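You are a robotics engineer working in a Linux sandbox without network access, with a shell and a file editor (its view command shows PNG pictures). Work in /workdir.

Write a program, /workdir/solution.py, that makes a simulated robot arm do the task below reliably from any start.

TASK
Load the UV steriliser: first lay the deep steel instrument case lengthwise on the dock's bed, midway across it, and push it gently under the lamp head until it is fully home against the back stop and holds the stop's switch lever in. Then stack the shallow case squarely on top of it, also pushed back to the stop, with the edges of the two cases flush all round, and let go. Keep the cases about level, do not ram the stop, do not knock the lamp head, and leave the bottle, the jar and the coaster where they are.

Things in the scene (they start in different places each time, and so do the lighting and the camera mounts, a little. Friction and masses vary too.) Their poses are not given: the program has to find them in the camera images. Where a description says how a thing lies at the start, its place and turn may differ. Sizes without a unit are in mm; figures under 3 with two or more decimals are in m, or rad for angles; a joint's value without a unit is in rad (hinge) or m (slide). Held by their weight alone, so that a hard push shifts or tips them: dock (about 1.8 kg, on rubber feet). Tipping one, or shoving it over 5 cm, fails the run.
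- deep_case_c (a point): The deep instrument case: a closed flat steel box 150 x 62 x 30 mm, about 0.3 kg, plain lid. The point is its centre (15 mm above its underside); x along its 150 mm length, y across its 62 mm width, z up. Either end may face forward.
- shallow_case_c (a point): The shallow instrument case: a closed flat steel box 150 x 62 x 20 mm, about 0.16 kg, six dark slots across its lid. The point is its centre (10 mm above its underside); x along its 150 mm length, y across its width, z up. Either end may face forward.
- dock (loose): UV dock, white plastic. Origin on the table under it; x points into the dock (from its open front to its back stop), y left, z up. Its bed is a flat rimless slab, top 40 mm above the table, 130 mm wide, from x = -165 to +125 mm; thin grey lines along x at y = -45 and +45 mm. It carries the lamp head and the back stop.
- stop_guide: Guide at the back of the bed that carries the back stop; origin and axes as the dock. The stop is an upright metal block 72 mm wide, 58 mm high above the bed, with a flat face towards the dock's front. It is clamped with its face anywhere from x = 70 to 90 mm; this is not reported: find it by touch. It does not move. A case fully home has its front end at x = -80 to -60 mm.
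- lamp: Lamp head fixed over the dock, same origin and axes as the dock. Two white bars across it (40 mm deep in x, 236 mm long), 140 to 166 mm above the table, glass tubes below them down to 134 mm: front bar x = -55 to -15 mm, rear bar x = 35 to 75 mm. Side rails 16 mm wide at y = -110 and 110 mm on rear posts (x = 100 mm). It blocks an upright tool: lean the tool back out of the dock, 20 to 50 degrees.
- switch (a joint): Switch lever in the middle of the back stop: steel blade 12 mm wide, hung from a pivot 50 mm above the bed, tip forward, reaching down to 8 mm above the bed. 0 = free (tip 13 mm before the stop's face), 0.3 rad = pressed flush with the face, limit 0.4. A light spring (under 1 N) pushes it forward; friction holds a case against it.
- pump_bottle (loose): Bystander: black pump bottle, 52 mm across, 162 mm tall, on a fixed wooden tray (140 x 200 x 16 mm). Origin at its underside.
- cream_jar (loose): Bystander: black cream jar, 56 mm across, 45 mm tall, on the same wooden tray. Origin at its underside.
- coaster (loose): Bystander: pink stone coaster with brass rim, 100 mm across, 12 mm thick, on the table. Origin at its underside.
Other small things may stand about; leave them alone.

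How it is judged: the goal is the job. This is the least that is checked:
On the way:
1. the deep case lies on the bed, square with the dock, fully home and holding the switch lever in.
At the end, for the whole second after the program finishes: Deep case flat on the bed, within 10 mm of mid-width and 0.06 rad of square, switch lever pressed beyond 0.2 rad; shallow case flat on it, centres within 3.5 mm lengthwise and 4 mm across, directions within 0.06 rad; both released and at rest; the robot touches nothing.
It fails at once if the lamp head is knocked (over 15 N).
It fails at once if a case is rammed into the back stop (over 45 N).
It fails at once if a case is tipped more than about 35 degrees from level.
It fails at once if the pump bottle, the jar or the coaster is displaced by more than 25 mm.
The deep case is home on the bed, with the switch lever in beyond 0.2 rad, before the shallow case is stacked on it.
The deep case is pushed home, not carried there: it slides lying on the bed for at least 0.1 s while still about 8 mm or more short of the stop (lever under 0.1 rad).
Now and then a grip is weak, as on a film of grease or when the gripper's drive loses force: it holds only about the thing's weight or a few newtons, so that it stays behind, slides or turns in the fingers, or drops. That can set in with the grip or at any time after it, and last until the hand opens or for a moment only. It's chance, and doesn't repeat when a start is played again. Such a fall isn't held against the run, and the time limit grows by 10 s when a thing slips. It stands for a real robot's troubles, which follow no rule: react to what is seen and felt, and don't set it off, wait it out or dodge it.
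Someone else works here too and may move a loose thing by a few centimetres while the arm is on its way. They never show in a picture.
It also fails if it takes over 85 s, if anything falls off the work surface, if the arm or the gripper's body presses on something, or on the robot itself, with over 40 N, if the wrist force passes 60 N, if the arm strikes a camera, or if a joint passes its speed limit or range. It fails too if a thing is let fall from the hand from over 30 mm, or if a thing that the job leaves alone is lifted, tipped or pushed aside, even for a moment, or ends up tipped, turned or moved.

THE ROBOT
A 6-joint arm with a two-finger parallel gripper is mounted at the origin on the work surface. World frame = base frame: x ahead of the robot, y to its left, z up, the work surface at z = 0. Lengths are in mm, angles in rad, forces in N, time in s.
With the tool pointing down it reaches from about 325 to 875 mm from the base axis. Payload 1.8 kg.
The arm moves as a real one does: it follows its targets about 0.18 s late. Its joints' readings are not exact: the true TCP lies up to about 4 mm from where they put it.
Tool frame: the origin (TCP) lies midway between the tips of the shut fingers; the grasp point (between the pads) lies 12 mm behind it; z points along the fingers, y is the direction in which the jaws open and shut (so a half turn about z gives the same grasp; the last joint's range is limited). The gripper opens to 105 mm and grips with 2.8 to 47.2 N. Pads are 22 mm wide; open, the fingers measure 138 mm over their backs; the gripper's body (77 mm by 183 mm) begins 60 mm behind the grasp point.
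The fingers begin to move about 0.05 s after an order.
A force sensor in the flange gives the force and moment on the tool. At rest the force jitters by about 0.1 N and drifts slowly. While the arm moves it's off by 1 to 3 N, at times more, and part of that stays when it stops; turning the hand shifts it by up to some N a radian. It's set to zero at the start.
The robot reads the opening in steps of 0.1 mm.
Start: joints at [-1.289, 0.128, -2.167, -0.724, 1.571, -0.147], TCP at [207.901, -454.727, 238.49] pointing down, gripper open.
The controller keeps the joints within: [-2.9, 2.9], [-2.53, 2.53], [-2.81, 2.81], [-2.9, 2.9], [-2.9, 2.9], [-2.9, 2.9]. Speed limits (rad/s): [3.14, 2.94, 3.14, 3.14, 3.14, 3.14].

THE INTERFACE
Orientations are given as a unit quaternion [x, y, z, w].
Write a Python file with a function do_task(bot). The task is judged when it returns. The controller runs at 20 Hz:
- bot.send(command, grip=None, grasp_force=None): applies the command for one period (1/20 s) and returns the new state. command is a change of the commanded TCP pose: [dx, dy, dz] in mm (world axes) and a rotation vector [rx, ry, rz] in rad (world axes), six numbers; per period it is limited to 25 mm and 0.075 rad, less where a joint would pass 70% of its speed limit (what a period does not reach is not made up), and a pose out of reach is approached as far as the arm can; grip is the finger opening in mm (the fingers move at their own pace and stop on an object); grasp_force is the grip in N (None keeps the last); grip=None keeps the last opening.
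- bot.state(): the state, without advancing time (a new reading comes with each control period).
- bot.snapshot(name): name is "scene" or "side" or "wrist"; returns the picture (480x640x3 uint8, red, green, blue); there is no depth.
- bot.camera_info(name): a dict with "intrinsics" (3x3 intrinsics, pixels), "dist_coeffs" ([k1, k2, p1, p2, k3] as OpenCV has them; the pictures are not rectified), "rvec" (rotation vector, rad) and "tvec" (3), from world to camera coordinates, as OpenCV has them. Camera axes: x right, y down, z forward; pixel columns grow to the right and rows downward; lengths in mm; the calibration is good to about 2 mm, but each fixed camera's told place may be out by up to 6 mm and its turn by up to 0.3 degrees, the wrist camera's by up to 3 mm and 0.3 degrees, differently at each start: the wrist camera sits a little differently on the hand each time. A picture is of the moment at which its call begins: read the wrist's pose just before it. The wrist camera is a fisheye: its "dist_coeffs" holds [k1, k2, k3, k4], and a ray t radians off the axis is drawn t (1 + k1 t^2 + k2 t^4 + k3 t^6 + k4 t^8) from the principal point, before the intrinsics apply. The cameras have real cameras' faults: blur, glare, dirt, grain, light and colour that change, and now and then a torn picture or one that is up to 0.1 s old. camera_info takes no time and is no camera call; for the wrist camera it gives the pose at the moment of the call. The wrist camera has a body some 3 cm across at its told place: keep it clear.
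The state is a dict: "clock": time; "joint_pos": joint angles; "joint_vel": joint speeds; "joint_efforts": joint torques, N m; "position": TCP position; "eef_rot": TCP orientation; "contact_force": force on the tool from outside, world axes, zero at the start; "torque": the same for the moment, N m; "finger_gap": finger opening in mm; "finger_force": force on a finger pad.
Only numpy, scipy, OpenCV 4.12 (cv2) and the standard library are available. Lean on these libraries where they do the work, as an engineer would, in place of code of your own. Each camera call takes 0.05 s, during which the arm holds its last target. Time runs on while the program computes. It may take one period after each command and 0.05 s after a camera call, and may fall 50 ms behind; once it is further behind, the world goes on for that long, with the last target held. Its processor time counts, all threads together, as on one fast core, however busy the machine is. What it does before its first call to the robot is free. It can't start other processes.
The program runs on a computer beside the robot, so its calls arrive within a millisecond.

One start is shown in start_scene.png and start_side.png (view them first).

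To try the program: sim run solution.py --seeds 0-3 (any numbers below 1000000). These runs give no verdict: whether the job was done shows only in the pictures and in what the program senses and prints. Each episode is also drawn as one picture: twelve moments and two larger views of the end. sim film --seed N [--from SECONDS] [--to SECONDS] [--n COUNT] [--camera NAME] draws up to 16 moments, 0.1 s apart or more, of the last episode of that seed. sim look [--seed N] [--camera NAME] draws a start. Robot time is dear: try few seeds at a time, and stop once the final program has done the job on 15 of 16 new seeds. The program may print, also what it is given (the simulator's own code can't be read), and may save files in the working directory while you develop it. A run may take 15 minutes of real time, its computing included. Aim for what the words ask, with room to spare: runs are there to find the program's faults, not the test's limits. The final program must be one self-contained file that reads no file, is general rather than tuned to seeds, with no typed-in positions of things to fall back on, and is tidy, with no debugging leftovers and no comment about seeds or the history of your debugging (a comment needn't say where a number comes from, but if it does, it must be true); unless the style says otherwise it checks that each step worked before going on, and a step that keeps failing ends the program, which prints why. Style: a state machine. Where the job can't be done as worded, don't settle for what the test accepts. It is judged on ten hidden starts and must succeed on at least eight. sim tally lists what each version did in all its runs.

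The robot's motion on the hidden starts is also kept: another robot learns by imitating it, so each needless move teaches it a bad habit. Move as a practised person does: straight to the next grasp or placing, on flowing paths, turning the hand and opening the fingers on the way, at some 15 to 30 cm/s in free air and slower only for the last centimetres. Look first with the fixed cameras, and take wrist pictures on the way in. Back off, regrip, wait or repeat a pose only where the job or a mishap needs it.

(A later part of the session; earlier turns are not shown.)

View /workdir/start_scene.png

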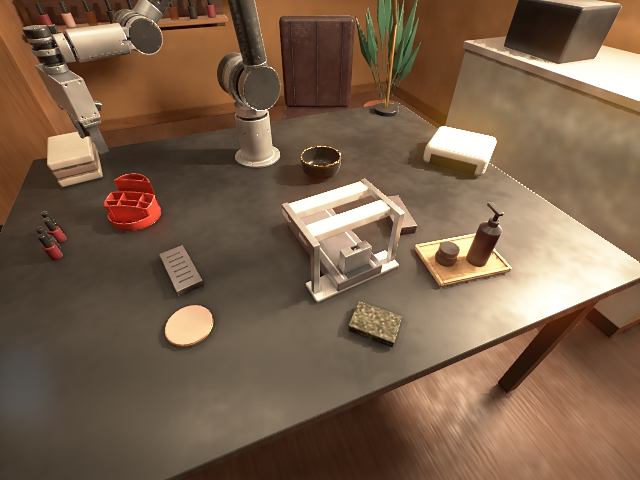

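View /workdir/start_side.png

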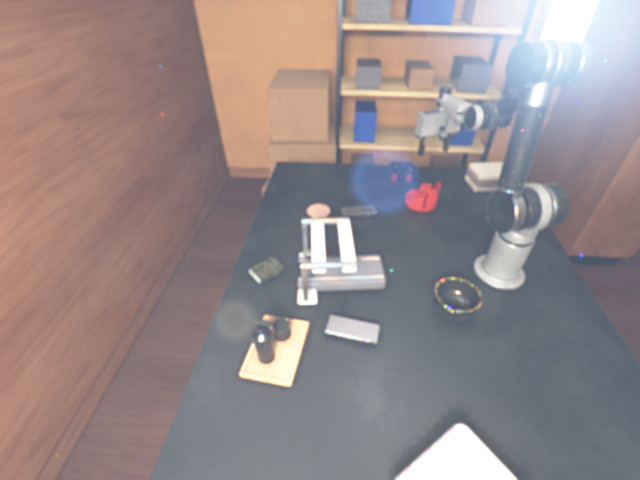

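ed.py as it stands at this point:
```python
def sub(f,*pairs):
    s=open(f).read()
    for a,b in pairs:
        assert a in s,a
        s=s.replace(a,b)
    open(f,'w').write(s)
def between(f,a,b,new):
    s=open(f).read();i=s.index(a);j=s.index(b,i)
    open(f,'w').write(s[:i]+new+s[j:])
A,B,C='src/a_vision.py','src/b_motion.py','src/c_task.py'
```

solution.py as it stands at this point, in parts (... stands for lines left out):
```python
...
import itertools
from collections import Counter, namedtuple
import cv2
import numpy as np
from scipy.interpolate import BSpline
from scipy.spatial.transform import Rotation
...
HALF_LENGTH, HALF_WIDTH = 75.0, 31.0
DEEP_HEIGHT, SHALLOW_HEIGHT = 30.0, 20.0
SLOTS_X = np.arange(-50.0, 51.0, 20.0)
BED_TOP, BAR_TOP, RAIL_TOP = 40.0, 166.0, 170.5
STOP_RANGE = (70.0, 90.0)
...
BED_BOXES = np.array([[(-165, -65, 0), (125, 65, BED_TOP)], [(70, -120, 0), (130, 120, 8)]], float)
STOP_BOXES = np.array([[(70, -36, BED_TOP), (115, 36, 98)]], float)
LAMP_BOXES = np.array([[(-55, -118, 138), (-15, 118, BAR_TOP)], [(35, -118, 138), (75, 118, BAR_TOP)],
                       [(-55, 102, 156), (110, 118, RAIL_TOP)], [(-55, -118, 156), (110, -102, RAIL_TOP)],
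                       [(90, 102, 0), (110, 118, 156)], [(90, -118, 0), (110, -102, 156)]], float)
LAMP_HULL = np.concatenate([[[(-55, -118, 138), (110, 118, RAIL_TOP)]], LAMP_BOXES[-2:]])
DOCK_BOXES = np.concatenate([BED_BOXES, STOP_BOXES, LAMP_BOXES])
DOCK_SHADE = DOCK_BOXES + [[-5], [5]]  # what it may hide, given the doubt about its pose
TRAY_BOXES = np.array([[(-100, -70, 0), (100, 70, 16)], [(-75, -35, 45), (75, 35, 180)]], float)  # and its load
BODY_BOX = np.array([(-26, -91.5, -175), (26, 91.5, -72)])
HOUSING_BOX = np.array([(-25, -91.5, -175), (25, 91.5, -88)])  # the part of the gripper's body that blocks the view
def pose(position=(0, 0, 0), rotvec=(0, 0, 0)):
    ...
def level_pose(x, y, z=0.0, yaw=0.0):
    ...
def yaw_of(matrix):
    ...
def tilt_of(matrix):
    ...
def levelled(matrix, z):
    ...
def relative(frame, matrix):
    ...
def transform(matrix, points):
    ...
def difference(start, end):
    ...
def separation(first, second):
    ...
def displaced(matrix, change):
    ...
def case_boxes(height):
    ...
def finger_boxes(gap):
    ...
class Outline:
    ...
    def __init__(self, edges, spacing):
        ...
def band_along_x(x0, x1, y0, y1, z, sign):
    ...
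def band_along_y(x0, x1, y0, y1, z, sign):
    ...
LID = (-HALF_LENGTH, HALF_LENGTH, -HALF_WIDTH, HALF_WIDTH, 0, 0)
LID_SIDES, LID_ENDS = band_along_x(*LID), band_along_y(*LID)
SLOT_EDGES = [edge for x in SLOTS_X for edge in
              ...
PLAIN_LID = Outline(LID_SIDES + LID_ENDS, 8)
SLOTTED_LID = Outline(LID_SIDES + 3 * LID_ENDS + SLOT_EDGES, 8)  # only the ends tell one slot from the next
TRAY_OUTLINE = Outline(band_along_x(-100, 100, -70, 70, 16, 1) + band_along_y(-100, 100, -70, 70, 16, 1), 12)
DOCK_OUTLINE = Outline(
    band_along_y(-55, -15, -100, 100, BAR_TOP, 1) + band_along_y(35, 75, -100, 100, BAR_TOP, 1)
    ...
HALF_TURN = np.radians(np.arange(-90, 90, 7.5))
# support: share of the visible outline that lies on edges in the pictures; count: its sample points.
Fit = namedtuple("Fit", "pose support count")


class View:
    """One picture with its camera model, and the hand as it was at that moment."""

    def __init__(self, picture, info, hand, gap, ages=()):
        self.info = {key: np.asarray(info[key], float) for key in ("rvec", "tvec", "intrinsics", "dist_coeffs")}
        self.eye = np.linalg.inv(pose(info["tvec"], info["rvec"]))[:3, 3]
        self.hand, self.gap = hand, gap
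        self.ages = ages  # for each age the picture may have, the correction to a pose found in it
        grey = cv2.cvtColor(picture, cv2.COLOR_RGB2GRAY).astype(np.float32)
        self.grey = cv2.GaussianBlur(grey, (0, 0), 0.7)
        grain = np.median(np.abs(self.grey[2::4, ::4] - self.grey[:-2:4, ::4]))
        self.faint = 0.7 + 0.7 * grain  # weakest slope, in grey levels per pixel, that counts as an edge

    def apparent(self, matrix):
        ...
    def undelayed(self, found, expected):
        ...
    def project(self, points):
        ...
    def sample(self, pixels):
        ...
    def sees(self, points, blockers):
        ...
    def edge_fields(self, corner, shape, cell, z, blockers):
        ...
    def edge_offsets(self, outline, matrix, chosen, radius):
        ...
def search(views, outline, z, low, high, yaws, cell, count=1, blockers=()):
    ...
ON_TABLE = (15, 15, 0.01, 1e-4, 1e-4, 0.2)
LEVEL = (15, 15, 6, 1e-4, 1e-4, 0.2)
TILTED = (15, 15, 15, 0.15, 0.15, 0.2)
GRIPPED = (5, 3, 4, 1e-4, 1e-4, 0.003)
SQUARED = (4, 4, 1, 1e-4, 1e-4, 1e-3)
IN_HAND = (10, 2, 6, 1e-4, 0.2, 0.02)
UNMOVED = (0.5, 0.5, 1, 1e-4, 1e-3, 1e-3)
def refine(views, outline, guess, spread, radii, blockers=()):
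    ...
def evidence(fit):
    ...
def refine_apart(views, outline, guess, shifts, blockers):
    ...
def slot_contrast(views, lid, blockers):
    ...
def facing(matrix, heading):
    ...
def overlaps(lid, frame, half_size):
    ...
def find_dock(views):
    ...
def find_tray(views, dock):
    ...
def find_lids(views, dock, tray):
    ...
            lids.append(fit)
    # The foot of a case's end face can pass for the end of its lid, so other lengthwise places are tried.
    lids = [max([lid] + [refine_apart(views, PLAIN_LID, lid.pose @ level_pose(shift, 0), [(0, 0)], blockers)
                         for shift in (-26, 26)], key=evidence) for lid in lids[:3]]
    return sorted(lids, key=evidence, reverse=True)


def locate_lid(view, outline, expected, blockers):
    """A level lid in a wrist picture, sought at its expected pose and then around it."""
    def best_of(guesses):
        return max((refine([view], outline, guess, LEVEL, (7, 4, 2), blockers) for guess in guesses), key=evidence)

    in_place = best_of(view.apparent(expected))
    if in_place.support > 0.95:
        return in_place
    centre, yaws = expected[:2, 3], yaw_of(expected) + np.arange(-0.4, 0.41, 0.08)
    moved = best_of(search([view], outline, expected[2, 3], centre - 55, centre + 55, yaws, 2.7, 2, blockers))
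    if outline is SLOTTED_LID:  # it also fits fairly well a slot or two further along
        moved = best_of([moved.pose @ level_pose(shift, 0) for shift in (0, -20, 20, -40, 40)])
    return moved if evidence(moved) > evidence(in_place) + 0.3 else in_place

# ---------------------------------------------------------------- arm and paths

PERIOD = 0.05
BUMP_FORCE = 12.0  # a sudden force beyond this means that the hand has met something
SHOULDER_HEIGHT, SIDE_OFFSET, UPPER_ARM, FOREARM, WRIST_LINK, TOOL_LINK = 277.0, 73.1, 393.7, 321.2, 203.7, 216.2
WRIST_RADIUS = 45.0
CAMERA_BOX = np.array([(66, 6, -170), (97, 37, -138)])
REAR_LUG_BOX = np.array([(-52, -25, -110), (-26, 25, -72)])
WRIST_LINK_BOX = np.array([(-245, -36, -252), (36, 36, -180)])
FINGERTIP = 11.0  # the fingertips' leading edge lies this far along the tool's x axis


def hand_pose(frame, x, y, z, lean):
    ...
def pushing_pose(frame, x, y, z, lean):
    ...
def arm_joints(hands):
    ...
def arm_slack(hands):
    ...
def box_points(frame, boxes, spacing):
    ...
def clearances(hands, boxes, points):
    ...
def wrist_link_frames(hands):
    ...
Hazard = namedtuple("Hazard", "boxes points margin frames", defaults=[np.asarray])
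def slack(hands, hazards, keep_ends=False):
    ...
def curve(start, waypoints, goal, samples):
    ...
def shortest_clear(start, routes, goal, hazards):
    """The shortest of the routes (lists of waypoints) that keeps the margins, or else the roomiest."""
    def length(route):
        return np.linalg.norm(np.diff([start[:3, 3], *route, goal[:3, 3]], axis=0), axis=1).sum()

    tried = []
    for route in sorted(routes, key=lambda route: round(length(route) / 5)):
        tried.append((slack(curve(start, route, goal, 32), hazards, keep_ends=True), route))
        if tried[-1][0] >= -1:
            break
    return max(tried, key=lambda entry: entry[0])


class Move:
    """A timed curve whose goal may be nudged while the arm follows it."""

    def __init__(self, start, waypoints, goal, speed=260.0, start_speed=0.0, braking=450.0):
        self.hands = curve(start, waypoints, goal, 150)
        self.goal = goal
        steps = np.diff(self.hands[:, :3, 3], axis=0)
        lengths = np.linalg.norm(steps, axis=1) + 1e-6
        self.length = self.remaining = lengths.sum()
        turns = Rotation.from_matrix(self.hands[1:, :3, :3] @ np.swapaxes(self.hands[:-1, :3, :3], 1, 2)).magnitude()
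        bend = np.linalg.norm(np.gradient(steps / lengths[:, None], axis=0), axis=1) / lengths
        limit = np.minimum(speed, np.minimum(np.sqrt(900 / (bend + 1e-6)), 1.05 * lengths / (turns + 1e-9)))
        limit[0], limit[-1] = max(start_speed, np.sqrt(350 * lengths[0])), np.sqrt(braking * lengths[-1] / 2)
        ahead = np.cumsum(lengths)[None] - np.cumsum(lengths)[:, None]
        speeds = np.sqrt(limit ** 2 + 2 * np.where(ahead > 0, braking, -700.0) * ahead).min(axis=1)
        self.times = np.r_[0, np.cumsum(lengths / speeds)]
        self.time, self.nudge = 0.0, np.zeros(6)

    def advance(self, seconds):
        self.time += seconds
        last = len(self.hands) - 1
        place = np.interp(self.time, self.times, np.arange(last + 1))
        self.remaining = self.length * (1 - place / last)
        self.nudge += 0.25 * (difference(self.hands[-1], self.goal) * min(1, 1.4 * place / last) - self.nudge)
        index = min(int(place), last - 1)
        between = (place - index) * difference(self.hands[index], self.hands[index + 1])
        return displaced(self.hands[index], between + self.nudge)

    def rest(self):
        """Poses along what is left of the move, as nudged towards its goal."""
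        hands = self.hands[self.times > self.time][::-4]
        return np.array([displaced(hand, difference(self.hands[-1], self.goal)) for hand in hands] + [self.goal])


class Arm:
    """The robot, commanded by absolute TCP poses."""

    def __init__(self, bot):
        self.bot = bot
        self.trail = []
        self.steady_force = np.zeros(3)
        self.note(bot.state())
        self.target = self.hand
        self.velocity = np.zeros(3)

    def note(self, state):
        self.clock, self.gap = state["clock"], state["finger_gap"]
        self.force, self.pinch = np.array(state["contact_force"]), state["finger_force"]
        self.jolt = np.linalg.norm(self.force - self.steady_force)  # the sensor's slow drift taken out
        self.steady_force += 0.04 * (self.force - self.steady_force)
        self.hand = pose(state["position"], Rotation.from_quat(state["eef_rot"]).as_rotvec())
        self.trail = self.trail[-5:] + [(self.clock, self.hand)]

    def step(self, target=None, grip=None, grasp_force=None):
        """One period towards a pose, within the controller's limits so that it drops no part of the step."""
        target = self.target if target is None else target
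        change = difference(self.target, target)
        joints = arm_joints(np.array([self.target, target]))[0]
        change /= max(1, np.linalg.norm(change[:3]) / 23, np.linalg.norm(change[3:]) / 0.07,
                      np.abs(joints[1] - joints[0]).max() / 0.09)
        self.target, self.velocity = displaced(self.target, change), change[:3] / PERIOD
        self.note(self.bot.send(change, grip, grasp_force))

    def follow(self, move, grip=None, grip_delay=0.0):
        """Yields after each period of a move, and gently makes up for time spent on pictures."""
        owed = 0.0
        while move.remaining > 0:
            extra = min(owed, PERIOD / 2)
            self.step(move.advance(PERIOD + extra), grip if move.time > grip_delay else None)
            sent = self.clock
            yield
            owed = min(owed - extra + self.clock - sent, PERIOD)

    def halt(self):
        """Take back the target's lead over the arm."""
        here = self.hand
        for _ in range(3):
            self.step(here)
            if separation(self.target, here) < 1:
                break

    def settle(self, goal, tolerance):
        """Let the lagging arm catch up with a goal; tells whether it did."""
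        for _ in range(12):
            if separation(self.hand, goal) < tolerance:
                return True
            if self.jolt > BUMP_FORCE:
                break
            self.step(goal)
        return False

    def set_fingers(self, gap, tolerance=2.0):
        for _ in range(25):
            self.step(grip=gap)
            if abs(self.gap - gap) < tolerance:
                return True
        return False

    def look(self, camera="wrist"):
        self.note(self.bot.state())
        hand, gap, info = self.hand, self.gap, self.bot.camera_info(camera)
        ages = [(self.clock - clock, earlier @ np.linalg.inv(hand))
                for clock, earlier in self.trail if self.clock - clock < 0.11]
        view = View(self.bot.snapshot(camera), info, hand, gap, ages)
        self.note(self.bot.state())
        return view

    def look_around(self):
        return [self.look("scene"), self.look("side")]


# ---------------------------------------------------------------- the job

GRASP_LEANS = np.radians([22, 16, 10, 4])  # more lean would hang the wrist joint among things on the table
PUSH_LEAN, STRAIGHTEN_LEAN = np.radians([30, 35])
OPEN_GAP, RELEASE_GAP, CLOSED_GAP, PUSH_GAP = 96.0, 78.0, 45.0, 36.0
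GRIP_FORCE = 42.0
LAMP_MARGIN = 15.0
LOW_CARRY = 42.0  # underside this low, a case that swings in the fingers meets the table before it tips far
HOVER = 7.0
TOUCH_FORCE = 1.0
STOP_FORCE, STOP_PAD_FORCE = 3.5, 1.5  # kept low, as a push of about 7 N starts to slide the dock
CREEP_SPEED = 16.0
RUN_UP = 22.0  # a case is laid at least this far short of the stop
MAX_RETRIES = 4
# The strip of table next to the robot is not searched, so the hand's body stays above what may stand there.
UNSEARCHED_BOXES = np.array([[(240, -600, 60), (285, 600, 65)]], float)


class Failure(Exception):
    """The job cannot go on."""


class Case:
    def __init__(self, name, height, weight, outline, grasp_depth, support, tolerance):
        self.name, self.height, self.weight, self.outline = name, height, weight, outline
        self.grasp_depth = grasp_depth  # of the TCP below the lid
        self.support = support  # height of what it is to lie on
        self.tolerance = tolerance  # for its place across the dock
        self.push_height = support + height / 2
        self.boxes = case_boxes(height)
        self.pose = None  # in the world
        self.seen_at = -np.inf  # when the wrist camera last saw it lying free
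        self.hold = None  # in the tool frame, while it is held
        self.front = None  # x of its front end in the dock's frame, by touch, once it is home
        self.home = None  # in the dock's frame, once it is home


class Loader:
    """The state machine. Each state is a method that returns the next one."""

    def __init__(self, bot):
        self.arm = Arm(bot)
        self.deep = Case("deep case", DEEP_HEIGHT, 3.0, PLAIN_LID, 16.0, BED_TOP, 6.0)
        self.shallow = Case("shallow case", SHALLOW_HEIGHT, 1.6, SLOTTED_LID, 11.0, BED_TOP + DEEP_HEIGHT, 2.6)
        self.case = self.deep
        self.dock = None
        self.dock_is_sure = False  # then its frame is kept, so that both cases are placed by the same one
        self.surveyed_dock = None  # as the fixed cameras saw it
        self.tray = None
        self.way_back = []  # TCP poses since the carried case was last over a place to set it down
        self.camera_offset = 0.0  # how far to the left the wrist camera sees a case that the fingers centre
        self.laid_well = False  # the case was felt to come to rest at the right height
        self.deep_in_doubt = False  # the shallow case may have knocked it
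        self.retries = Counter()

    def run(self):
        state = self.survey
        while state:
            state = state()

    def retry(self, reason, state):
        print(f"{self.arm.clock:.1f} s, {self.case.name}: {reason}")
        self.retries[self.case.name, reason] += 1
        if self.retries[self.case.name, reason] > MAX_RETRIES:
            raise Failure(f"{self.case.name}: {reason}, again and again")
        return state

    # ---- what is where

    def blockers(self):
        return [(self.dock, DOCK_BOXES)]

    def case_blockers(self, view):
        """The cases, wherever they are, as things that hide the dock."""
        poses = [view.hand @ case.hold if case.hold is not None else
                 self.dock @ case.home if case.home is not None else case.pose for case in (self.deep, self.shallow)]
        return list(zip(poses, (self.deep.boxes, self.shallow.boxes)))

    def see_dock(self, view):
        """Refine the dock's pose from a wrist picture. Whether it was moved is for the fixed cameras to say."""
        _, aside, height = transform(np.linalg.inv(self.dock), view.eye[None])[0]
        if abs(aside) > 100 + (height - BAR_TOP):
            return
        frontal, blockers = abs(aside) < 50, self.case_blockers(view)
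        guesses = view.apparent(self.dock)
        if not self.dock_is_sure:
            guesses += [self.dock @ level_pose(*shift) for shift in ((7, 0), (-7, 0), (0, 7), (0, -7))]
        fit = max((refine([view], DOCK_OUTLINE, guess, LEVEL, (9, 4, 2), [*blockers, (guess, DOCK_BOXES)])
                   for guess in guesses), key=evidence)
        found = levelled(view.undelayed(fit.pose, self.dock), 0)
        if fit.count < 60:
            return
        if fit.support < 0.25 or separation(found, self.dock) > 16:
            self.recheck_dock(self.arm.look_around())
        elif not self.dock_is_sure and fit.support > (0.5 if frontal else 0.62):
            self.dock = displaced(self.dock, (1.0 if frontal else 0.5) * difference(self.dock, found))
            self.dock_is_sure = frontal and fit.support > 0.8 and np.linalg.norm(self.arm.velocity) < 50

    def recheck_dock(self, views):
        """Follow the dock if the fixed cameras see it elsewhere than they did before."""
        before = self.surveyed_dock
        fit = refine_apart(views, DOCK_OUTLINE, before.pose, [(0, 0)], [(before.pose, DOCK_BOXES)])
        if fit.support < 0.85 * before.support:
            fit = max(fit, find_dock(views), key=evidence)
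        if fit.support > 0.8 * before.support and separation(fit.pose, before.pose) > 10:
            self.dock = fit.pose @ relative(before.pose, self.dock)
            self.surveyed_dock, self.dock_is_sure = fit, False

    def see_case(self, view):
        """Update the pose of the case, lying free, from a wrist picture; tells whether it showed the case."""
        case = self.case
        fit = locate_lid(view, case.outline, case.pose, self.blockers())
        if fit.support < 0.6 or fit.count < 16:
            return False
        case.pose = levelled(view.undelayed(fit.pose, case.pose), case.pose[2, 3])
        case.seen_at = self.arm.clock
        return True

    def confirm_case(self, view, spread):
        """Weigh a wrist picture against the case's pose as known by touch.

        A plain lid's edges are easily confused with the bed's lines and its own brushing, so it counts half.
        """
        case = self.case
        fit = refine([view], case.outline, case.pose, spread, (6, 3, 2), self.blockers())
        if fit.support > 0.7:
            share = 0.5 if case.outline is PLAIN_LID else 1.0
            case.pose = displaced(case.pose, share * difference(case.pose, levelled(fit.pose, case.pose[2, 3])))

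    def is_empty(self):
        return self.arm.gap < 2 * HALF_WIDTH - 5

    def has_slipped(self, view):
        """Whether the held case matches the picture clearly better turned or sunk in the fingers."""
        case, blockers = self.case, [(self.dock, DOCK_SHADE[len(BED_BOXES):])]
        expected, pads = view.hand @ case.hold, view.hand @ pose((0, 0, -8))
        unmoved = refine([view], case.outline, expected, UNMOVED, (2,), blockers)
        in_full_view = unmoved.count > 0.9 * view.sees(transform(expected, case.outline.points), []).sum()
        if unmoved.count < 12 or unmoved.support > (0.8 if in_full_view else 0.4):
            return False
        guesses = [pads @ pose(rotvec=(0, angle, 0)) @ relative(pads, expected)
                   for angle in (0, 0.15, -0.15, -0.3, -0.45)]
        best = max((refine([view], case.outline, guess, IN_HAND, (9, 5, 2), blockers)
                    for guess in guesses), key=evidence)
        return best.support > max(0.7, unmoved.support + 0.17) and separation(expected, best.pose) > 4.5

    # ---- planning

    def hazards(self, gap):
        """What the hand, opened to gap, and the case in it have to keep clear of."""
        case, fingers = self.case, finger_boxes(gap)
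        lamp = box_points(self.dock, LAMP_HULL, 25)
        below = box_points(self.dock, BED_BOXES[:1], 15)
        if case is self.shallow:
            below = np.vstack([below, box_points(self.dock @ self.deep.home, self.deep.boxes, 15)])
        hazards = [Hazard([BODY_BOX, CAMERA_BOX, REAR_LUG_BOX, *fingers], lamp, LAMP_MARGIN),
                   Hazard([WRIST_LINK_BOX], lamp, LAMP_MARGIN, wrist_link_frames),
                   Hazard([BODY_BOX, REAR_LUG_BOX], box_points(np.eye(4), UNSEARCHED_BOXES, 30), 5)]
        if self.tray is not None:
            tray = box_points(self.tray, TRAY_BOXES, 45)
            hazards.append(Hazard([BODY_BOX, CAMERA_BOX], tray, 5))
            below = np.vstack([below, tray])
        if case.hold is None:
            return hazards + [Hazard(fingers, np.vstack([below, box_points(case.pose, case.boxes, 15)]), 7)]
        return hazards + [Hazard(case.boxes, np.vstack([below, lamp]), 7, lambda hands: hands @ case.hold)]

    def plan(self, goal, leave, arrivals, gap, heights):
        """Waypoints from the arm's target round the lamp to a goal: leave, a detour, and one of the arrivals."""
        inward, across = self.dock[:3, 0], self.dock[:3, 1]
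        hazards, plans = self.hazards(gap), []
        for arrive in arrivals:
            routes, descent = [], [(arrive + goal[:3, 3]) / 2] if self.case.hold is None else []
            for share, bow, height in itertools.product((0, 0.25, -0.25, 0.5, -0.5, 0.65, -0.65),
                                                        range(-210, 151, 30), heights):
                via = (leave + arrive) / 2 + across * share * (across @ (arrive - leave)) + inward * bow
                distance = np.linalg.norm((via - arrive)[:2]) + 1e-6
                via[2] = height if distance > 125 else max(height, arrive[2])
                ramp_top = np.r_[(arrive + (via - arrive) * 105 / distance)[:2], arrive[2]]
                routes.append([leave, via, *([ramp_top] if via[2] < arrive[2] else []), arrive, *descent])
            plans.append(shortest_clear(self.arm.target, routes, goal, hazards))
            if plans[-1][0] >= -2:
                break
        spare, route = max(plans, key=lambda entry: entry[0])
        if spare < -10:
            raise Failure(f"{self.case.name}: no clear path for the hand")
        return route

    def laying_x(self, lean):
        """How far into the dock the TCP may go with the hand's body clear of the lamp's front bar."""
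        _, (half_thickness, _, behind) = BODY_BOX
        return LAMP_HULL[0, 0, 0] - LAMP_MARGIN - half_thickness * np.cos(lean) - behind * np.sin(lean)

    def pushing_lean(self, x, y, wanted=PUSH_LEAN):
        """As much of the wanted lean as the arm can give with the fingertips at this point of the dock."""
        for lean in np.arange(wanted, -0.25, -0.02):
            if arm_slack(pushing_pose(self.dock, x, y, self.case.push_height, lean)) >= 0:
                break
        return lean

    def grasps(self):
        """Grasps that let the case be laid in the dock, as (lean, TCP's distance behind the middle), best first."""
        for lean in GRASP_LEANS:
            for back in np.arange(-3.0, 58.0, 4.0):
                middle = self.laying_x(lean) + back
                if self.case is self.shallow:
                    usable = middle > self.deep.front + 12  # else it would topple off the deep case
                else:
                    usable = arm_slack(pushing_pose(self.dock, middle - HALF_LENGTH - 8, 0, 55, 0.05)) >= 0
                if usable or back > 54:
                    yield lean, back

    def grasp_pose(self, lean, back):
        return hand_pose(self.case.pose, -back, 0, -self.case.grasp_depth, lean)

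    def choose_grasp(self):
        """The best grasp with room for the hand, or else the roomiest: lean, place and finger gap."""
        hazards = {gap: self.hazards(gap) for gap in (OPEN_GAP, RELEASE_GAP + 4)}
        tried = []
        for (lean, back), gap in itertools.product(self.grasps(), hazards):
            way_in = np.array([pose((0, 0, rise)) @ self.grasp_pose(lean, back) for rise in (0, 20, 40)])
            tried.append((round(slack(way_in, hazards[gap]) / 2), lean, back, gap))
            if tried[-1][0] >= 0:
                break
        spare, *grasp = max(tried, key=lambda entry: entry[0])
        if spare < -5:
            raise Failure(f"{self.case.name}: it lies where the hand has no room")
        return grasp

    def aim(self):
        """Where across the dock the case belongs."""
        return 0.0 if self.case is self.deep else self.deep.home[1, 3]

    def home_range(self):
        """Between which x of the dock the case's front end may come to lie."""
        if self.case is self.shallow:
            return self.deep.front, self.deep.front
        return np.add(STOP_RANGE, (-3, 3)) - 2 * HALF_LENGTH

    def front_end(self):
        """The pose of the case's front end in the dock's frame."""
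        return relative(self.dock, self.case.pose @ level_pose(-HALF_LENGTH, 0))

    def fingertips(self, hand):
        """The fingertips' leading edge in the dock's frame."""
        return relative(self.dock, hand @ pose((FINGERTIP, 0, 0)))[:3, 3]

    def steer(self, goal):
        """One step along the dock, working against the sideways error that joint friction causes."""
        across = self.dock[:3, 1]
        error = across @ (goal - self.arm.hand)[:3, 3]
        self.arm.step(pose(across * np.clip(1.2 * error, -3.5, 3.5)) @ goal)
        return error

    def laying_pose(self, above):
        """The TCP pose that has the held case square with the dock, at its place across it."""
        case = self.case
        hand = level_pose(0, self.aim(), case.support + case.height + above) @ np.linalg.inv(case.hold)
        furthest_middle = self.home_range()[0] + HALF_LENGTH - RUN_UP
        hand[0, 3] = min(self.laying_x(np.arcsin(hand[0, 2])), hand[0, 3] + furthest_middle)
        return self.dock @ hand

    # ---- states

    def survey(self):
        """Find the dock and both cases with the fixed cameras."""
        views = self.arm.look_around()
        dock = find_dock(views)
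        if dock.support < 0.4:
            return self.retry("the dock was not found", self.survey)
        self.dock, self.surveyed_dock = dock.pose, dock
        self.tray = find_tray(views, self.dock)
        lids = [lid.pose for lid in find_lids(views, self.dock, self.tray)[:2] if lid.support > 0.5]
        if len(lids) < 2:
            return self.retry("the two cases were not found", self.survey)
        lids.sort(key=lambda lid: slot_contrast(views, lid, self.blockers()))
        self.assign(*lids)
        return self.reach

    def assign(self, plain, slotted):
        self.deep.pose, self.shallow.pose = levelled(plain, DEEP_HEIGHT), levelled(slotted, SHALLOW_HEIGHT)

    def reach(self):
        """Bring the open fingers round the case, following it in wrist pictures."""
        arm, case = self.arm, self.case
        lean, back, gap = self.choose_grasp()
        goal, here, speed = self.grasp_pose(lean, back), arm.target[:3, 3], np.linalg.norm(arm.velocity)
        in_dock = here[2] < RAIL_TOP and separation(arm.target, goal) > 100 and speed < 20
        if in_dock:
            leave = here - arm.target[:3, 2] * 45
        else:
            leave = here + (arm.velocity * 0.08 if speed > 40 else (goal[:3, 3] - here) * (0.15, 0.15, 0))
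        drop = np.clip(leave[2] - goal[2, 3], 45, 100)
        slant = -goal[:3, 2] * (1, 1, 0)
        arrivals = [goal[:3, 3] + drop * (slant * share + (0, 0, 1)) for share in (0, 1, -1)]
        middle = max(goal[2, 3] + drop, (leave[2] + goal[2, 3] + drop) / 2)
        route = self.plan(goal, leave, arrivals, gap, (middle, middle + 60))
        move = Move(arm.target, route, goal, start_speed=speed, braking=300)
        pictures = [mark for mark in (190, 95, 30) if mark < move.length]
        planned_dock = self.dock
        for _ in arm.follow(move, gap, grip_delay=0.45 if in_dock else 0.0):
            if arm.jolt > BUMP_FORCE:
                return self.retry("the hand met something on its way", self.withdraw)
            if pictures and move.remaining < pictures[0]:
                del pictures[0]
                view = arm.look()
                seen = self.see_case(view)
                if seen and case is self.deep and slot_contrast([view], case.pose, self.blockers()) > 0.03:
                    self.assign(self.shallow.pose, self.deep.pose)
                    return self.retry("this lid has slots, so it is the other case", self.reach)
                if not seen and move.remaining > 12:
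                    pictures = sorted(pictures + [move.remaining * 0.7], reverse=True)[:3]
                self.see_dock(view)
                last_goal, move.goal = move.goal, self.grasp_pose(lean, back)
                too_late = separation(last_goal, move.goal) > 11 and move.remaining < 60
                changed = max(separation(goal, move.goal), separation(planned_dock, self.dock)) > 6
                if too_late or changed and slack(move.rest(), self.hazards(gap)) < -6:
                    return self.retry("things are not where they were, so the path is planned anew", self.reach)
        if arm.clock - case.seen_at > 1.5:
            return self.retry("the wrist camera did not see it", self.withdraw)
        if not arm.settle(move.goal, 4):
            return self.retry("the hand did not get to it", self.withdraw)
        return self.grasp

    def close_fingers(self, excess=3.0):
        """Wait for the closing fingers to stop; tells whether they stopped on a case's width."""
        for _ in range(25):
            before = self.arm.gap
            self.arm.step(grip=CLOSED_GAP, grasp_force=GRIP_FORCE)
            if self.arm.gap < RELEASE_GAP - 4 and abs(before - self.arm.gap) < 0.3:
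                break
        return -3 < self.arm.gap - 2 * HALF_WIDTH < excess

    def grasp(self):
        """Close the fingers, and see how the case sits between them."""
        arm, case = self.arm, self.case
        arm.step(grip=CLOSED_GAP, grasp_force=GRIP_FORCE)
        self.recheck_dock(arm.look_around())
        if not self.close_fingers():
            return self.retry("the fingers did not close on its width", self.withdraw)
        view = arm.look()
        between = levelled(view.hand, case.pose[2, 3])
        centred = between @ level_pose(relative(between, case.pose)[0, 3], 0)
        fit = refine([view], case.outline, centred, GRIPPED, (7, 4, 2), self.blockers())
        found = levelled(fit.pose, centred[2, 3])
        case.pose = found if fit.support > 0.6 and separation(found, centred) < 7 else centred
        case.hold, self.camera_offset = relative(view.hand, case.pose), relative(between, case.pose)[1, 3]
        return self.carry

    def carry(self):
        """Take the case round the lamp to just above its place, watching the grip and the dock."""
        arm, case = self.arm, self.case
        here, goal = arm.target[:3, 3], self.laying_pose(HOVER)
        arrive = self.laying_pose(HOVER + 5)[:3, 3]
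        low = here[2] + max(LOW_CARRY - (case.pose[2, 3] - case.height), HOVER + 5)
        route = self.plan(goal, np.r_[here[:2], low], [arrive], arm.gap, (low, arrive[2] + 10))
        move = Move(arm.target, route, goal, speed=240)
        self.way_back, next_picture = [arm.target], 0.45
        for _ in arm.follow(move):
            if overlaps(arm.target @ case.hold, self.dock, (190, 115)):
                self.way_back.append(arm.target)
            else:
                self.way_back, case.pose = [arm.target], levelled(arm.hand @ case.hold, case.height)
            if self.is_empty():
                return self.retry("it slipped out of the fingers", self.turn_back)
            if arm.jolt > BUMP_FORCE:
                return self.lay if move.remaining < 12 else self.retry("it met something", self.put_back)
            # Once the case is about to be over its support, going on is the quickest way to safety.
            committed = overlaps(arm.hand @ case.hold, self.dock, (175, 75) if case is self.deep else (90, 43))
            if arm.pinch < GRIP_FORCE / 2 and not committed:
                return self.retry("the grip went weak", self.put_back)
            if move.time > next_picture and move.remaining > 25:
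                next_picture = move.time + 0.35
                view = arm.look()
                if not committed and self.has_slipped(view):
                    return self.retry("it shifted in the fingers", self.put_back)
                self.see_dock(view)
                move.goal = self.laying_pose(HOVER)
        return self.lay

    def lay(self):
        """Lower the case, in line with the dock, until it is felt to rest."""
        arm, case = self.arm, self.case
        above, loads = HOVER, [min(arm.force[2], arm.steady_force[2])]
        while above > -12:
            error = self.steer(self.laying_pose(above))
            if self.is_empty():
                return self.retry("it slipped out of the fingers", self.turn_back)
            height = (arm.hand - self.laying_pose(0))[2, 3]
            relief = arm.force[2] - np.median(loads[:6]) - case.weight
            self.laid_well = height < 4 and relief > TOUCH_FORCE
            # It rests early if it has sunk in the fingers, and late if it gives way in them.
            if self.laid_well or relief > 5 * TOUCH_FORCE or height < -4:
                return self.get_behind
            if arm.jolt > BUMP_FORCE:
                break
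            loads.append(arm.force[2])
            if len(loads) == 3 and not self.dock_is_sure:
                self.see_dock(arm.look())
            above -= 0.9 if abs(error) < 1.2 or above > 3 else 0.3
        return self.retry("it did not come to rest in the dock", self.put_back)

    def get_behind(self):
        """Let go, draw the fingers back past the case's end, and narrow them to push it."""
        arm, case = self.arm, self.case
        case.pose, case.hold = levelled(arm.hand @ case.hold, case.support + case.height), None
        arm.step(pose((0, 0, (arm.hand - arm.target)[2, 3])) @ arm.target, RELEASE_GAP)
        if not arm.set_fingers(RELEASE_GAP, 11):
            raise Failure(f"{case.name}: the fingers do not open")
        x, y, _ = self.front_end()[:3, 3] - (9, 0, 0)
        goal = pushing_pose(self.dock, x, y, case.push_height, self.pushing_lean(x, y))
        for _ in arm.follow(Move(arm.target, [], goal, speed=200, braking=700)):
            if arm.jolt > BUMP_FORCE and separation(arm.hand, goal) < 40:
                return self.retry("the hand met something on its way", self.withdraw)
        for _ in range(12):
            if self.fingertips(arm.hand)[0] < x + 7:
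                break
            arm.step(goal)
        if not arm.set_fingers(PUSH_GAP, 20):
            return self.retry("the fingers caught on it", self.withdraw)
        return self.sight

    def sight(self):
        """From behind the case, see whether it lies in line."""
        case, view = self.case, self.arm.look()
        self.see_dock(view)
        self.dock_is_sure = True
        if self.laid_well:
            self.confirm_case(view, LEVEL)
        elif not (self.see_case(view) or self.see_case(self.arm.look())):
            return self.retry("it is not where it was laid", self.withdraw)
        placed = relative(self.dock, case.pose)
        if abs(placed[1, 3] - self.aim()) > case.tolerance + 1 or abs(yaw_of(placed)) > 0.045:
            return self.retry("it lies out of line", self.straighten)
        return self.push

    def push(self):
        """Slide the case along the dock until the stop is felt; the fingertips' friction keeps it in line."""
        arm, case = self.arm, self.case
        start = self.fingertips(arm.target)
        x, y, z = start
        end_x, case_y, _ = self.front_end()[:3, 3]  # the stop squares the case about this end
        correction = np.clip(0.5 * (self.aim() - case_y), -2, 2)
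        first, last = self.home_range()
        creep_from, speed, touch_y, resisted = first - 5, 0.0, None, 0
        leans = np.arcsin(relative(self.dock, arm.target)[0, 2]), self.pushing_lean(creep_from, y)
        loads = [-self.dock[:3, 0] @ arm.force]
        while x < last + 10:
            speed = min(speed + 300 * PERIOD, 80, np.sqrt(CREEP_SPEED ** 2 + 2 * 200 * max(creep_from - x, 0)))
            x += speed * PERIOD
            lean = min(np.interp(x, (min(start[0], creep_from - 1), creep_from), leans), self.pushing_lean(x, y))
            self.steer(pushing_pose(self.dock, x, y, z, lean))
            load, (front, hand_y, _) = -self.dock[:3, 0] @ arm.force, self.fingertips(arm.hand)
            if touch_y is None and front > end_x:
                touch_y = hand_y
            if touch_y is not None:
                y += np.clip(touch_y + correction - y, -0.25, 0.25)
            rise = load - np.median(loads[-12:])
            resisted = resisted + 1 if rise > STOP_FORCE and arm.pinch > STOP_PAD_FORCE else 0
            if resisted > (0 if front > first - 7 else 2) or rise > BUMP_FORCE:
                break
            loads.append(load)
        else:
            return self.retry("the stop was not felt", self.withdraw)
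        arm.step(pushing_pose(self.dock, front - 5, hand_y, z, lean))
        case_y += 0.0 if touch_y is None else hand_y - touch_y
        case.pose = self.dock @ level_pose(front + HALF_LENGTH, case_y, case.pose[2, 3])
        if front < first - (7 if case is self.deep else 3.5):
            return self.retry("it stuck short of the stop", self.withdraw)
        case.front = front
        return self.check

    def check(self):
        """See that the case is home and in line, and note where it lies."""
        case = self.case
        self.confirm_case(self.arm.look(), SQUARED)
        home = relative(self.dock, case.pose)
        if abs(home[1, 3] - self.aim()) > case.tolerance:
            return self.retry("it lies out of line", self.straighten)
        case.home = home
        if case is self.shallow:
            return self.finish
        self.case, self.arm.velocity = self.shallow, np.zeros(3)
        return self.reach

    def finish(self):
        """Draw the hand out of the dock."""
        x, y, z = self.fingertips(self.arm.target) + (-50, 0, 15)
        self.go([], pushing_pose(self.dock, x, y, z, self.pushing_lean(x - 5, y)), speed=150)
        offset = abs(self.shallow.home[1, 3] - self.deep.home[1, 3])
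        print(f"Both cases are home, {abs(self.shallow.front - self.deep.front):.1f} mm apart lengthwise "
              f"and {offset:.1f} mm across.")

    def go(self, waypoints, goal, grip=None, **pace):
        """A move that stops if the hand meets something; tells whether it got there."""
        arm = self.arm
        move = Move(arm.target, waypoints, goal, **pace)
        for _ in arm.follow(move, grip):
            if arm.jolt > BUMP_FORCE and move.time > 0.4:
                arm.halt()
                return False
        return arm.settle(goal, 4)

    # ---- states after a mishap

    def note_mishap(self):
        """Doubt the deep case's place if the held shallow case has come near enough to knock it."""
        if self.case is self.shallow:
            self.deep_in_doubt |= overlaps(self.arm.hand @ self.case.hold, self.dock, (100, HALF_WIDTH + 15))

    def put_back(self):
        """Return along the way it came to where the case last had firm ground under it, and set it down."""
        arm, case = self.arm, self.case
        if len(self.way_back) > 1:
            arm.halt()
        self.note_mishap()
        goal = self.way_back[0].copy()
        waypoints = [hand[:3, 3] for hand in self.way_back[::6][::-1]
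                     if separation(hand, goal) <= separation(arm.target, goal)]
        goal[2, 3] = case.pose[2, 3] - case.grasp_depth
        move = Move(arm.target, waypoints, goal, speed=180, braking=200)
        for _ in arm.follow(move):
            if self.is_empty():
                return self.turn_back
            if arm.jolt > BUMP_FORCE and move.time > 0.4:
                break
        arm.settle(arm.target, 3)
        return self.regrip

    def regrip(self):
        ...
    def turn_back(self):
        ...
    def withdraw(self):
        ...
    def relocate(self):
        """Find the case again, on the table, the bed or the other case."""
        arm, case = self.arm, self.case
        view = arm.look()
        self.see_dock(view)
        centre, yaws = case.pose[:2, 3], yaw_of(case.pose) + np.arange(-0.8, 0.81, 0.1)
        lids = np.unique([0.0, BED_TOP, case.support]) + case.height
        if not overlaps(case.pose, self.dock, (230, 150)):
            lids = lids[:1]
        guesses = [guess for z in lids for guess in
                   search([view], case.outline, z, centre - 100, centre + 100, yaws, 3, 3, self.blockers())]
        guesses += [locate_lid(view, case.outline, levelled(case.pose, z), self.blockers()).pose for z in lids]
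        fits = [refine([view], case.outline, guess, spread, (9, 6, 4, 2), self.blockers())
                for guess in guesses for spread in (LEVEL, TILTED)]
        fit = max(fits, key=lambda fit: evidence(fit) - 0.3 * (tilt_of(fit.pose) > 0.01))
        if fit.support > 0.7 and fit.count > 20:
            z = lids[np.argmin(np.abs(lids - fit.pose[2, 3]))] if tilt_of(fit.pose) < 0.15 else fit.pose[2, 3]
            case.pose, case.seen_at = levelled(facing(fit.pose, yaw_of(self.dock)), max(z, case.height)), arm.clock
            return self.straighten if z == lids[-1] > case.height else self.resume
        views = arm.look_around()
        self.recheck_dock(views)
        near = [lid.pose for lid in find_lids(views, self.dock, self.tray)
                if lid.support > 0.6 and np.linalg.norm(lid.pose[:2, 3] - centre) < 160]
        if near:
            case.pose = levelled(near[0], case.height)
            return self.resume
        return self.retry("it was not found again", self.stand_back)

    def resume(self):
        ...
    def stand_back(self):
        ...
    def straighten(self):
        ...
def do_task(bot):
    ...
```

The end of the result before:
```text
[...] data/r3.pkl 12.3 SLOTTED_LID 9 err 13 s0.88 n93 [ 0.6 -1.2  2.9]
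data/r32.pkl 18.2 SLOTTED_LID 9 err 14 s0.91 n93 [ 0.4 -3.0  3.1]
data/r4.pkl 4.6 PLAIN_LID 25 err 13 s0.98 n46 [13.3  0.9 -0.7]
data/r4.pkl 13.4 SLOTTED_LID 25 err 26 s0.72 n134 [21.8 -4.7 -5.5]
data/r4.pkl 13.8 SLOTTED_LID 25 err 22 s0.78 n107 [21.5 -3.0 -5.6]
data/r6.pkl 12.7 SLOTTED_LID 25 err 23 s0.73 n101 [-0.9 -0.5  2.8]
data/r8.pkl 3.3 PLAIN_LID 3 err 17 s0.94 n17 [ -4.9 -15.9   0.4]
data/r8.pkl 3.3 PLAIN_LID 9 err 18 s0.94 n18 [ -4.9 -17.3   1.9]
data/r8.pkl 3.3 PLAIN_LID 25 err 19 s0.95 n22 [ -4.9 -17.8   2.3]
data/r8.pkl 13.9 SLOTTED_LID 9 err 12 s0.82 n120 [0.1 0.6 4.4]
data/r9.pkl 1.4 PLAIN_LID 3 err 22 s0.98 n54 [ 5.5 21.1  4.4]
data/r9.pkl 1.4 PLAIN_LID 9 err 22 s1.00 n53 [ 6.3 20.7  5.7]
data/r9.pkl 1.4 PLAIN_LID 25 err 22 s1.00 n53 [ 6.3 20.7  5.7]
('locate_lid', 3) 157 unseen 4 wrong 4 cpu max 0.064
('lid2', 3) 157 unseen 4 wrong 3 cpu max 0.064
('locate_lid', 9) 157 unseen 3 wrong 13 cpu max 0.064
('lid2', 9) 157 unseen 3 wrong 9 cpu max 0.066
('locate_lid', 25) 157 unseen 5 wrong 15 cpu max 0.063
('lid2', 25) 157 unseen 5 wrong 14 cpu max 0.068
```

```bash
cd /workdir; python3 - <<'E'
from ed import *
s=open(A).read();s=s[:s.index('def locate_lid(')]+'''def locate_lid(view, outline, expected, blockers):
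    """A level lid in a wrist picture, sought at its expected pose and then around it."""
    def fit_from(guess):
        return refine([view], outline, guess, LEVEL, (7, 4, 2), blockers)

    def merit(fit):
        found = view.undelayed(fit.pose, expected)
        wrong_height = max(abs(found[2, 3] - expected[2, 3]) - 4, 0)
        return evidence(fit) - 0.4 * (separation(found, expected) > 14) - 0.1 * wrong_height

    in_place = max(map(fit_from, view.apparent(expected)), key=evidence)
    if in_place.support > 0.95 and separation(in_place.pose, expected) < 8:
        return in_place
    centre, yaws = expected[:2, 3], yaw_of(expected) + np.arange(-0.4, 0.41, 0.08)
    guesses = search([view], outline, expected[2, 3], centre - 55, centre + 55, yaws, 2.7, 2, blockers)
    best = max([in_place, *map(fit_from, guesses)], key=evidence)
    # A lid also fits fairly well a slot or two further along, so those places compete.
    others = [fit_from(levelled(best.pose, expected[2, 3]) @ level_pose(shift, 0)) for shift in (0, -20, 20, -40, 40)]
    return max([in_place, best, *others], key=merit)

'''
open(A,'w').write(s)
sub(A,("def __init__(self, picture, info, hand, gap, ages=()):","def __init__(self, picture, info, hand, gap, ages=()):"))
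between(C,"    def reach(self):","    def grasp(self):",'''    def reach(self):
        """Bring the open fingers round the case, following it in wrist pictures."""
        arm, case = self.arm, self.case
        from_dock, self.fingers_on_case = self.fingers_on_case, False
        lean, back, gap = self.choose_grasp()
        goal, planned_dock = self.grasp_pose(lean, back), self.dock
        move = self.reaching_move(goal, gap, from_dock)
        pictures = [mark for mark in (190, 95, 32) if mark < move.length]  # by the distance left to go
        for _ in arm.follow(move, gap, grip_delay=0.45 if from_dock else 0.0):
            if arm.jolt > BUMP_FORCE:
                return self.retry("the hand met something on its way", self.withdraw)
            if not pictures or move.remaining > pictures[0]:
                continue
            del pictures[0]
            view = arm.look()
            if self.see_case(view):
                if case is self.deep and slot_contrast([view], case.pose, self.blockers()) > 0.03:
                    self.assign(self.shallow.pose, self.deep.pose)
                    return self.retry("this lid has slots, so it is the other case", self.reach)
            elif not pictures and not self.see_case(arm.look()) and arm.clock - case.seen_at > 1.2:
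                return self.retry("the wrist camera did not see it", self.withdraw)
            self.see_dock(view)
            last_goal, move.goal = move.goal, self.grasp_pose(lean, back)
            too_late = not pictures and abs(relative(last_goal, move.goal)[1, 3]) > 14
            changed = max(separation(goal, move.goal), separation(planned_dock, self.dock)) > 6
            if too_late or changed and slack(move.rest(), self.hazards(gap)) < -6:
                return self.retry("things are not where they were, so the path is planned anew", self.reach)
        if not arm.settle(move.goal, 4):
            return self.retry("the hand did not get to it", self.withdraw)
        return self.grasp

''')
s=open(C).read()
def cut(a,b):
    global s
    i=s.index(a);j=s.index(b,i);t=s[i:j];s=s[:i]+s[j:];return t
go=cut("    def go(self","    # ---- states after a mishap");steer=cut("    def steer(self","    def laying_pose(");assign=cut("    def assign(self","    def reach(self)")
mishap=cut("    def note_mishap(self","    def put_back(")
assign=assign.replace("slotted):\n",'slotted):\n        """Take two lids on the table for the deep and the shallow case."""\n')
s=s.replace("    def blockers(self):",assign+"    def blockers(self):").replace("    # ---- planning",mishap+"    # ---- planning")
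s=s.replace("    # ---- states\n",'''    # ---- motions

'''+go+steer+'''    def close_fingers(self, excess=3.0):
        """Close the fingers until they stop; tells whether they stopped on a case's width."""
        for _ in range(25):
            before = self.arm.gap
            self.arm.step(grip=CLOSED_GAP, grasp_force=GRIP_FORCE)
            if self.arm.gap < RELEASE_GAP - 4 and abs(before - self.arm.gap) < 0.3:
                break
        return -3 < self.arm.gap - 2 * HALF_WIDTH < excess

    # ---- states
''')
s=s.replace("    def laying_x(self",'''    def reaching_move(self, goal, gap, from_dock):
        """A move that carries on from the hand's present motion and comes down on a grasp from above."""
        arm = self.arm
        here, speed = arm.target[:3, 3], 0.0 if from_dock else np.linalg.norm(arm.velocity)
        if from_dock:
            leave = here - arm.target[:3, 2] * 45
        elif speed > 40:
            leave = here + arm.velocity * 0.06
        else:
            leave = here + (goal[:3, 3] - here) * (0.15, 0.15, 0)
        drop = np.clip(leave[2] - goal[2, 3], 35 if separation(arm.target, goal) < 80 else 60, 100)
        slant = -goal[:3, 2] * (1, 1, 0)
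        arrivals = [goal[:3, 3] + drop * (slant * share + (0, 0, 1)) for share in (0, 1, -1)]
        height = max(arrivals[0][2], (leave[2] + arrivals[0][2]) / 2)
        route = self.plan(goal, leave, arrivals, gap, (height, height + 60))
        return Move(arm.target, route, goal, start_speed=speed, braking=300)

    def laying_x(self''')
open(C,'w').write(s)
sub(C,("self.case, self.arm.velocity = self.shallow, np.zeros(3)","self.case, self.fingers_on_case = self.shallow, True"),
("        self.deep_in_doubt = False  #","        self.fingers_on_case = False  # the fingertips are still where they pushed the deep case home\n        self.deep_in_doubt = False  #"),
('''    """The state machine. Each state is a method that returns the next one."""''','''    """The state machine. Each state is a method that returns the next one.

    survey, then for each case: reach, grasp, carry, lay, get_behind, sight, push, check; then finish.
    A step that fails its check leads through the states for mishaps back into this sequence.
    """'''),
("    def retry(self, reason, state):\n",'    def retry(self, reason, state):\n        """Report a mishap and go on with the given state, unless the same mishap keeps happening."""\n'),
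("class Case:\n",'class Case:\n    """An instrument case, and what is known of its place."""\n\n'),
('''Case("deep case", DEEP_HEIGHT, 3.0, PLAIN_LID, 16.0, BED_TOP, 6.0)''','''Case("deep case", DEEP_HEIGHT, weight=3.0, outline=PLAIN_LID,
                         grasp_depth=16.0, support=BED_TOP, tolerance=6.0)'''),
('''Case("shallow case", SHALLOW_HEIGHT, 1.6, SLOTTED_LID, 11.0, BED_TOP + DEEP_HEIGHT, 2.6)''','''Case("shallow case", SHALLOW_HEIGHT, weight=1.6, outline=SLOTTED_LID,
                            grasp_depth=11.0, support=BED_TOP + DEEP_HEIGHT, tolerance=2.6)'''),
("HOVER = 7.0\nTOUCH_FORCE = 1.0\n","HOVER = 7.0  # height above its support from which a case is lowered by touch\nTOUCH_FORCE = 1.0  # beyond the case's weight\n"),
("CREEP_SPEED = 16.0","CREEP_SPEED = 16.0  # wherever the stop may be met"),
('''        near = [lid.pose for lid in find_lids(views, self.dock, self.tray)
                if lid.support > 0.6 and np.linalg.norm(lid.pose[:2, 3] - centre) < 160]
        if near:
            case.pose = levelled(near[0], case.height)
''','''        other = self.shallow if case is self.deep else self.deep
        candidates = [lid.pose for lid in find_lids(views, self.dock, self.tray)
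                      if lid.support > 0.65 and np.linalg.norm((lid.pose - other.pose)[:2, 3]) > 60]
        if candidates:
            case.pose = levelled(candidates[0], case.height)
'''))
E
cat src/a_vision.py src/b_motion.py src/c_task.py > solution.py; python3 -m pyflakes solution.py 2>&1 | head; awk 'length>120{print FILENAME": "FNR}' solution.py; wc -l solution.py
python3 - <<'E'
import ast,re
s=open('/workdir/solution.py').read();t=ast.parse(s)
names={n.name for n in ast.walk(t) if isinstance(n,(ast.FunctionDef,ast.ClassDef))}|{n.id for n in ast.walk(t) if isinstance(n,ast.Name) and n.id.isupper()}
print('unused:',[n for n in names if len(re.findall(r'\b'+n+r'\b',s))<2])
E
sed -i 's/L.case=c;g=/L.case=c;L.fingers_on_case=c is L.shallow;g=/' dry.py; OMP_NUM_THREADS=1 python3 dry.py | sed -E 's/ L ?[0-9]+ T[0-9.]+ cpu/ /g' | grep -vE '^(.*\[sp +(-1|-0|[0-9]+) .*){4}$'; echo dry done; sim run solution.py --seeds 200-207 | sed -E 's/\(forces smoothed.*limit\)//'
```

```text
1301 solution.py
unused: ['do_task']
dry done
seed 200: ran (21.93 s, 0.68 s of it while the program computed)
  peaks : {'wrist_N': 9.65, 'joint_speed': 0.53}
  printed:
    Both cases are home, 0.8 mm apart lengthwise and 0.7 mm across.
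seed 201: ran (26.1 s, 1.0 s of it while the program computed)
  peaks : {'wrist_N': 7.68, 'joint_speed': 0.5}
  printed:
    8.9 s, deep case: it stuck short of the stop
    Both cases are home, 1.0 mm apart lengthwise and 0.9 mm across.
seed 202: ran (20.23 s, 0.58 s of it while the program computed)
  peaks : {'wrist_N': 9.58, 'joint_speed': 0.49}
  printed:
    Both cases are home, 0.8 mm apart lengthwise and 0.2 mm across.
seed 203: ran (21.37 s, 0.68 s of it while the program computed)
  peaks : {'wrist_N': 9.75, 'joint_speed': 0.31}; upsets: ['deep_case was moved 23 mm at 2.2 s']
  printed:
    Both cases are home, 0.5 mm apart lengthwise and 0.8 mm across.
seed 204: ran (22.94 s, 0.79 s of it while the program computed)
  peaks : {'wrist_N': 14.47, 'joint_speed': 0.43}
  printed:
    5.4 s, deep case: it shifted in the fingers
    Both cases are home, 0.6 mm apart lengthwise and 2.1 mm across.
seed 205: ran (21.56 s, 0.76 s of it while the program computed)
  peaks : {'wrist_N': 6.62, 'joint_speed': 0.41}; upsets: ['deep_case was moved 21 mm at 2.1 s']
  printed:
    Both cases are home, 1.1 mm apart lengthwise and 0.9 mm across.
seed 206: ran (21.97 s, 0.78 s of it while the program computed)
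  peaks : {'wrist_N': 10.91, 'joint_speed': 0.53}; upsets: ['deep_case was moved 22 mm at 3.3 s']
  printed:
    Both cases are home, 0.3 mm apart lengthwise and 2.4 mm across.
seed 207: ran (21.46 s, 0.76 s of it while the program computed)
  peaks : {'wrist_N': 7.52, 'joint_speed': 0.52}; upsets: ['deep_case was moved 16 mm at 2.0 s']
  printed:
    Both cases are home, 0.8 mm apart lengthwise and 0.1 mm across.
seed 200 drawn, picture: /workdir/pics/film_81_200.png
seed 201 drawn, picture: /workdir/pics/film_81_201.png
seed 202 drawn, picture: /workdir/pics/film_81_202.png
seed 203 drawn, picture: /workdir/pics/film_81_203.png
seed 204 drawn, picture: /workdir/pics/film_81_204.png
seed 205 drawn, picture: /workdir/pics/film_81_205.png
seed 206 drawn, picture: /workdir/pics/film_81_206.png
seed 207 drawn, picture: /workdir/pics/film_81_207.png
8 run
```

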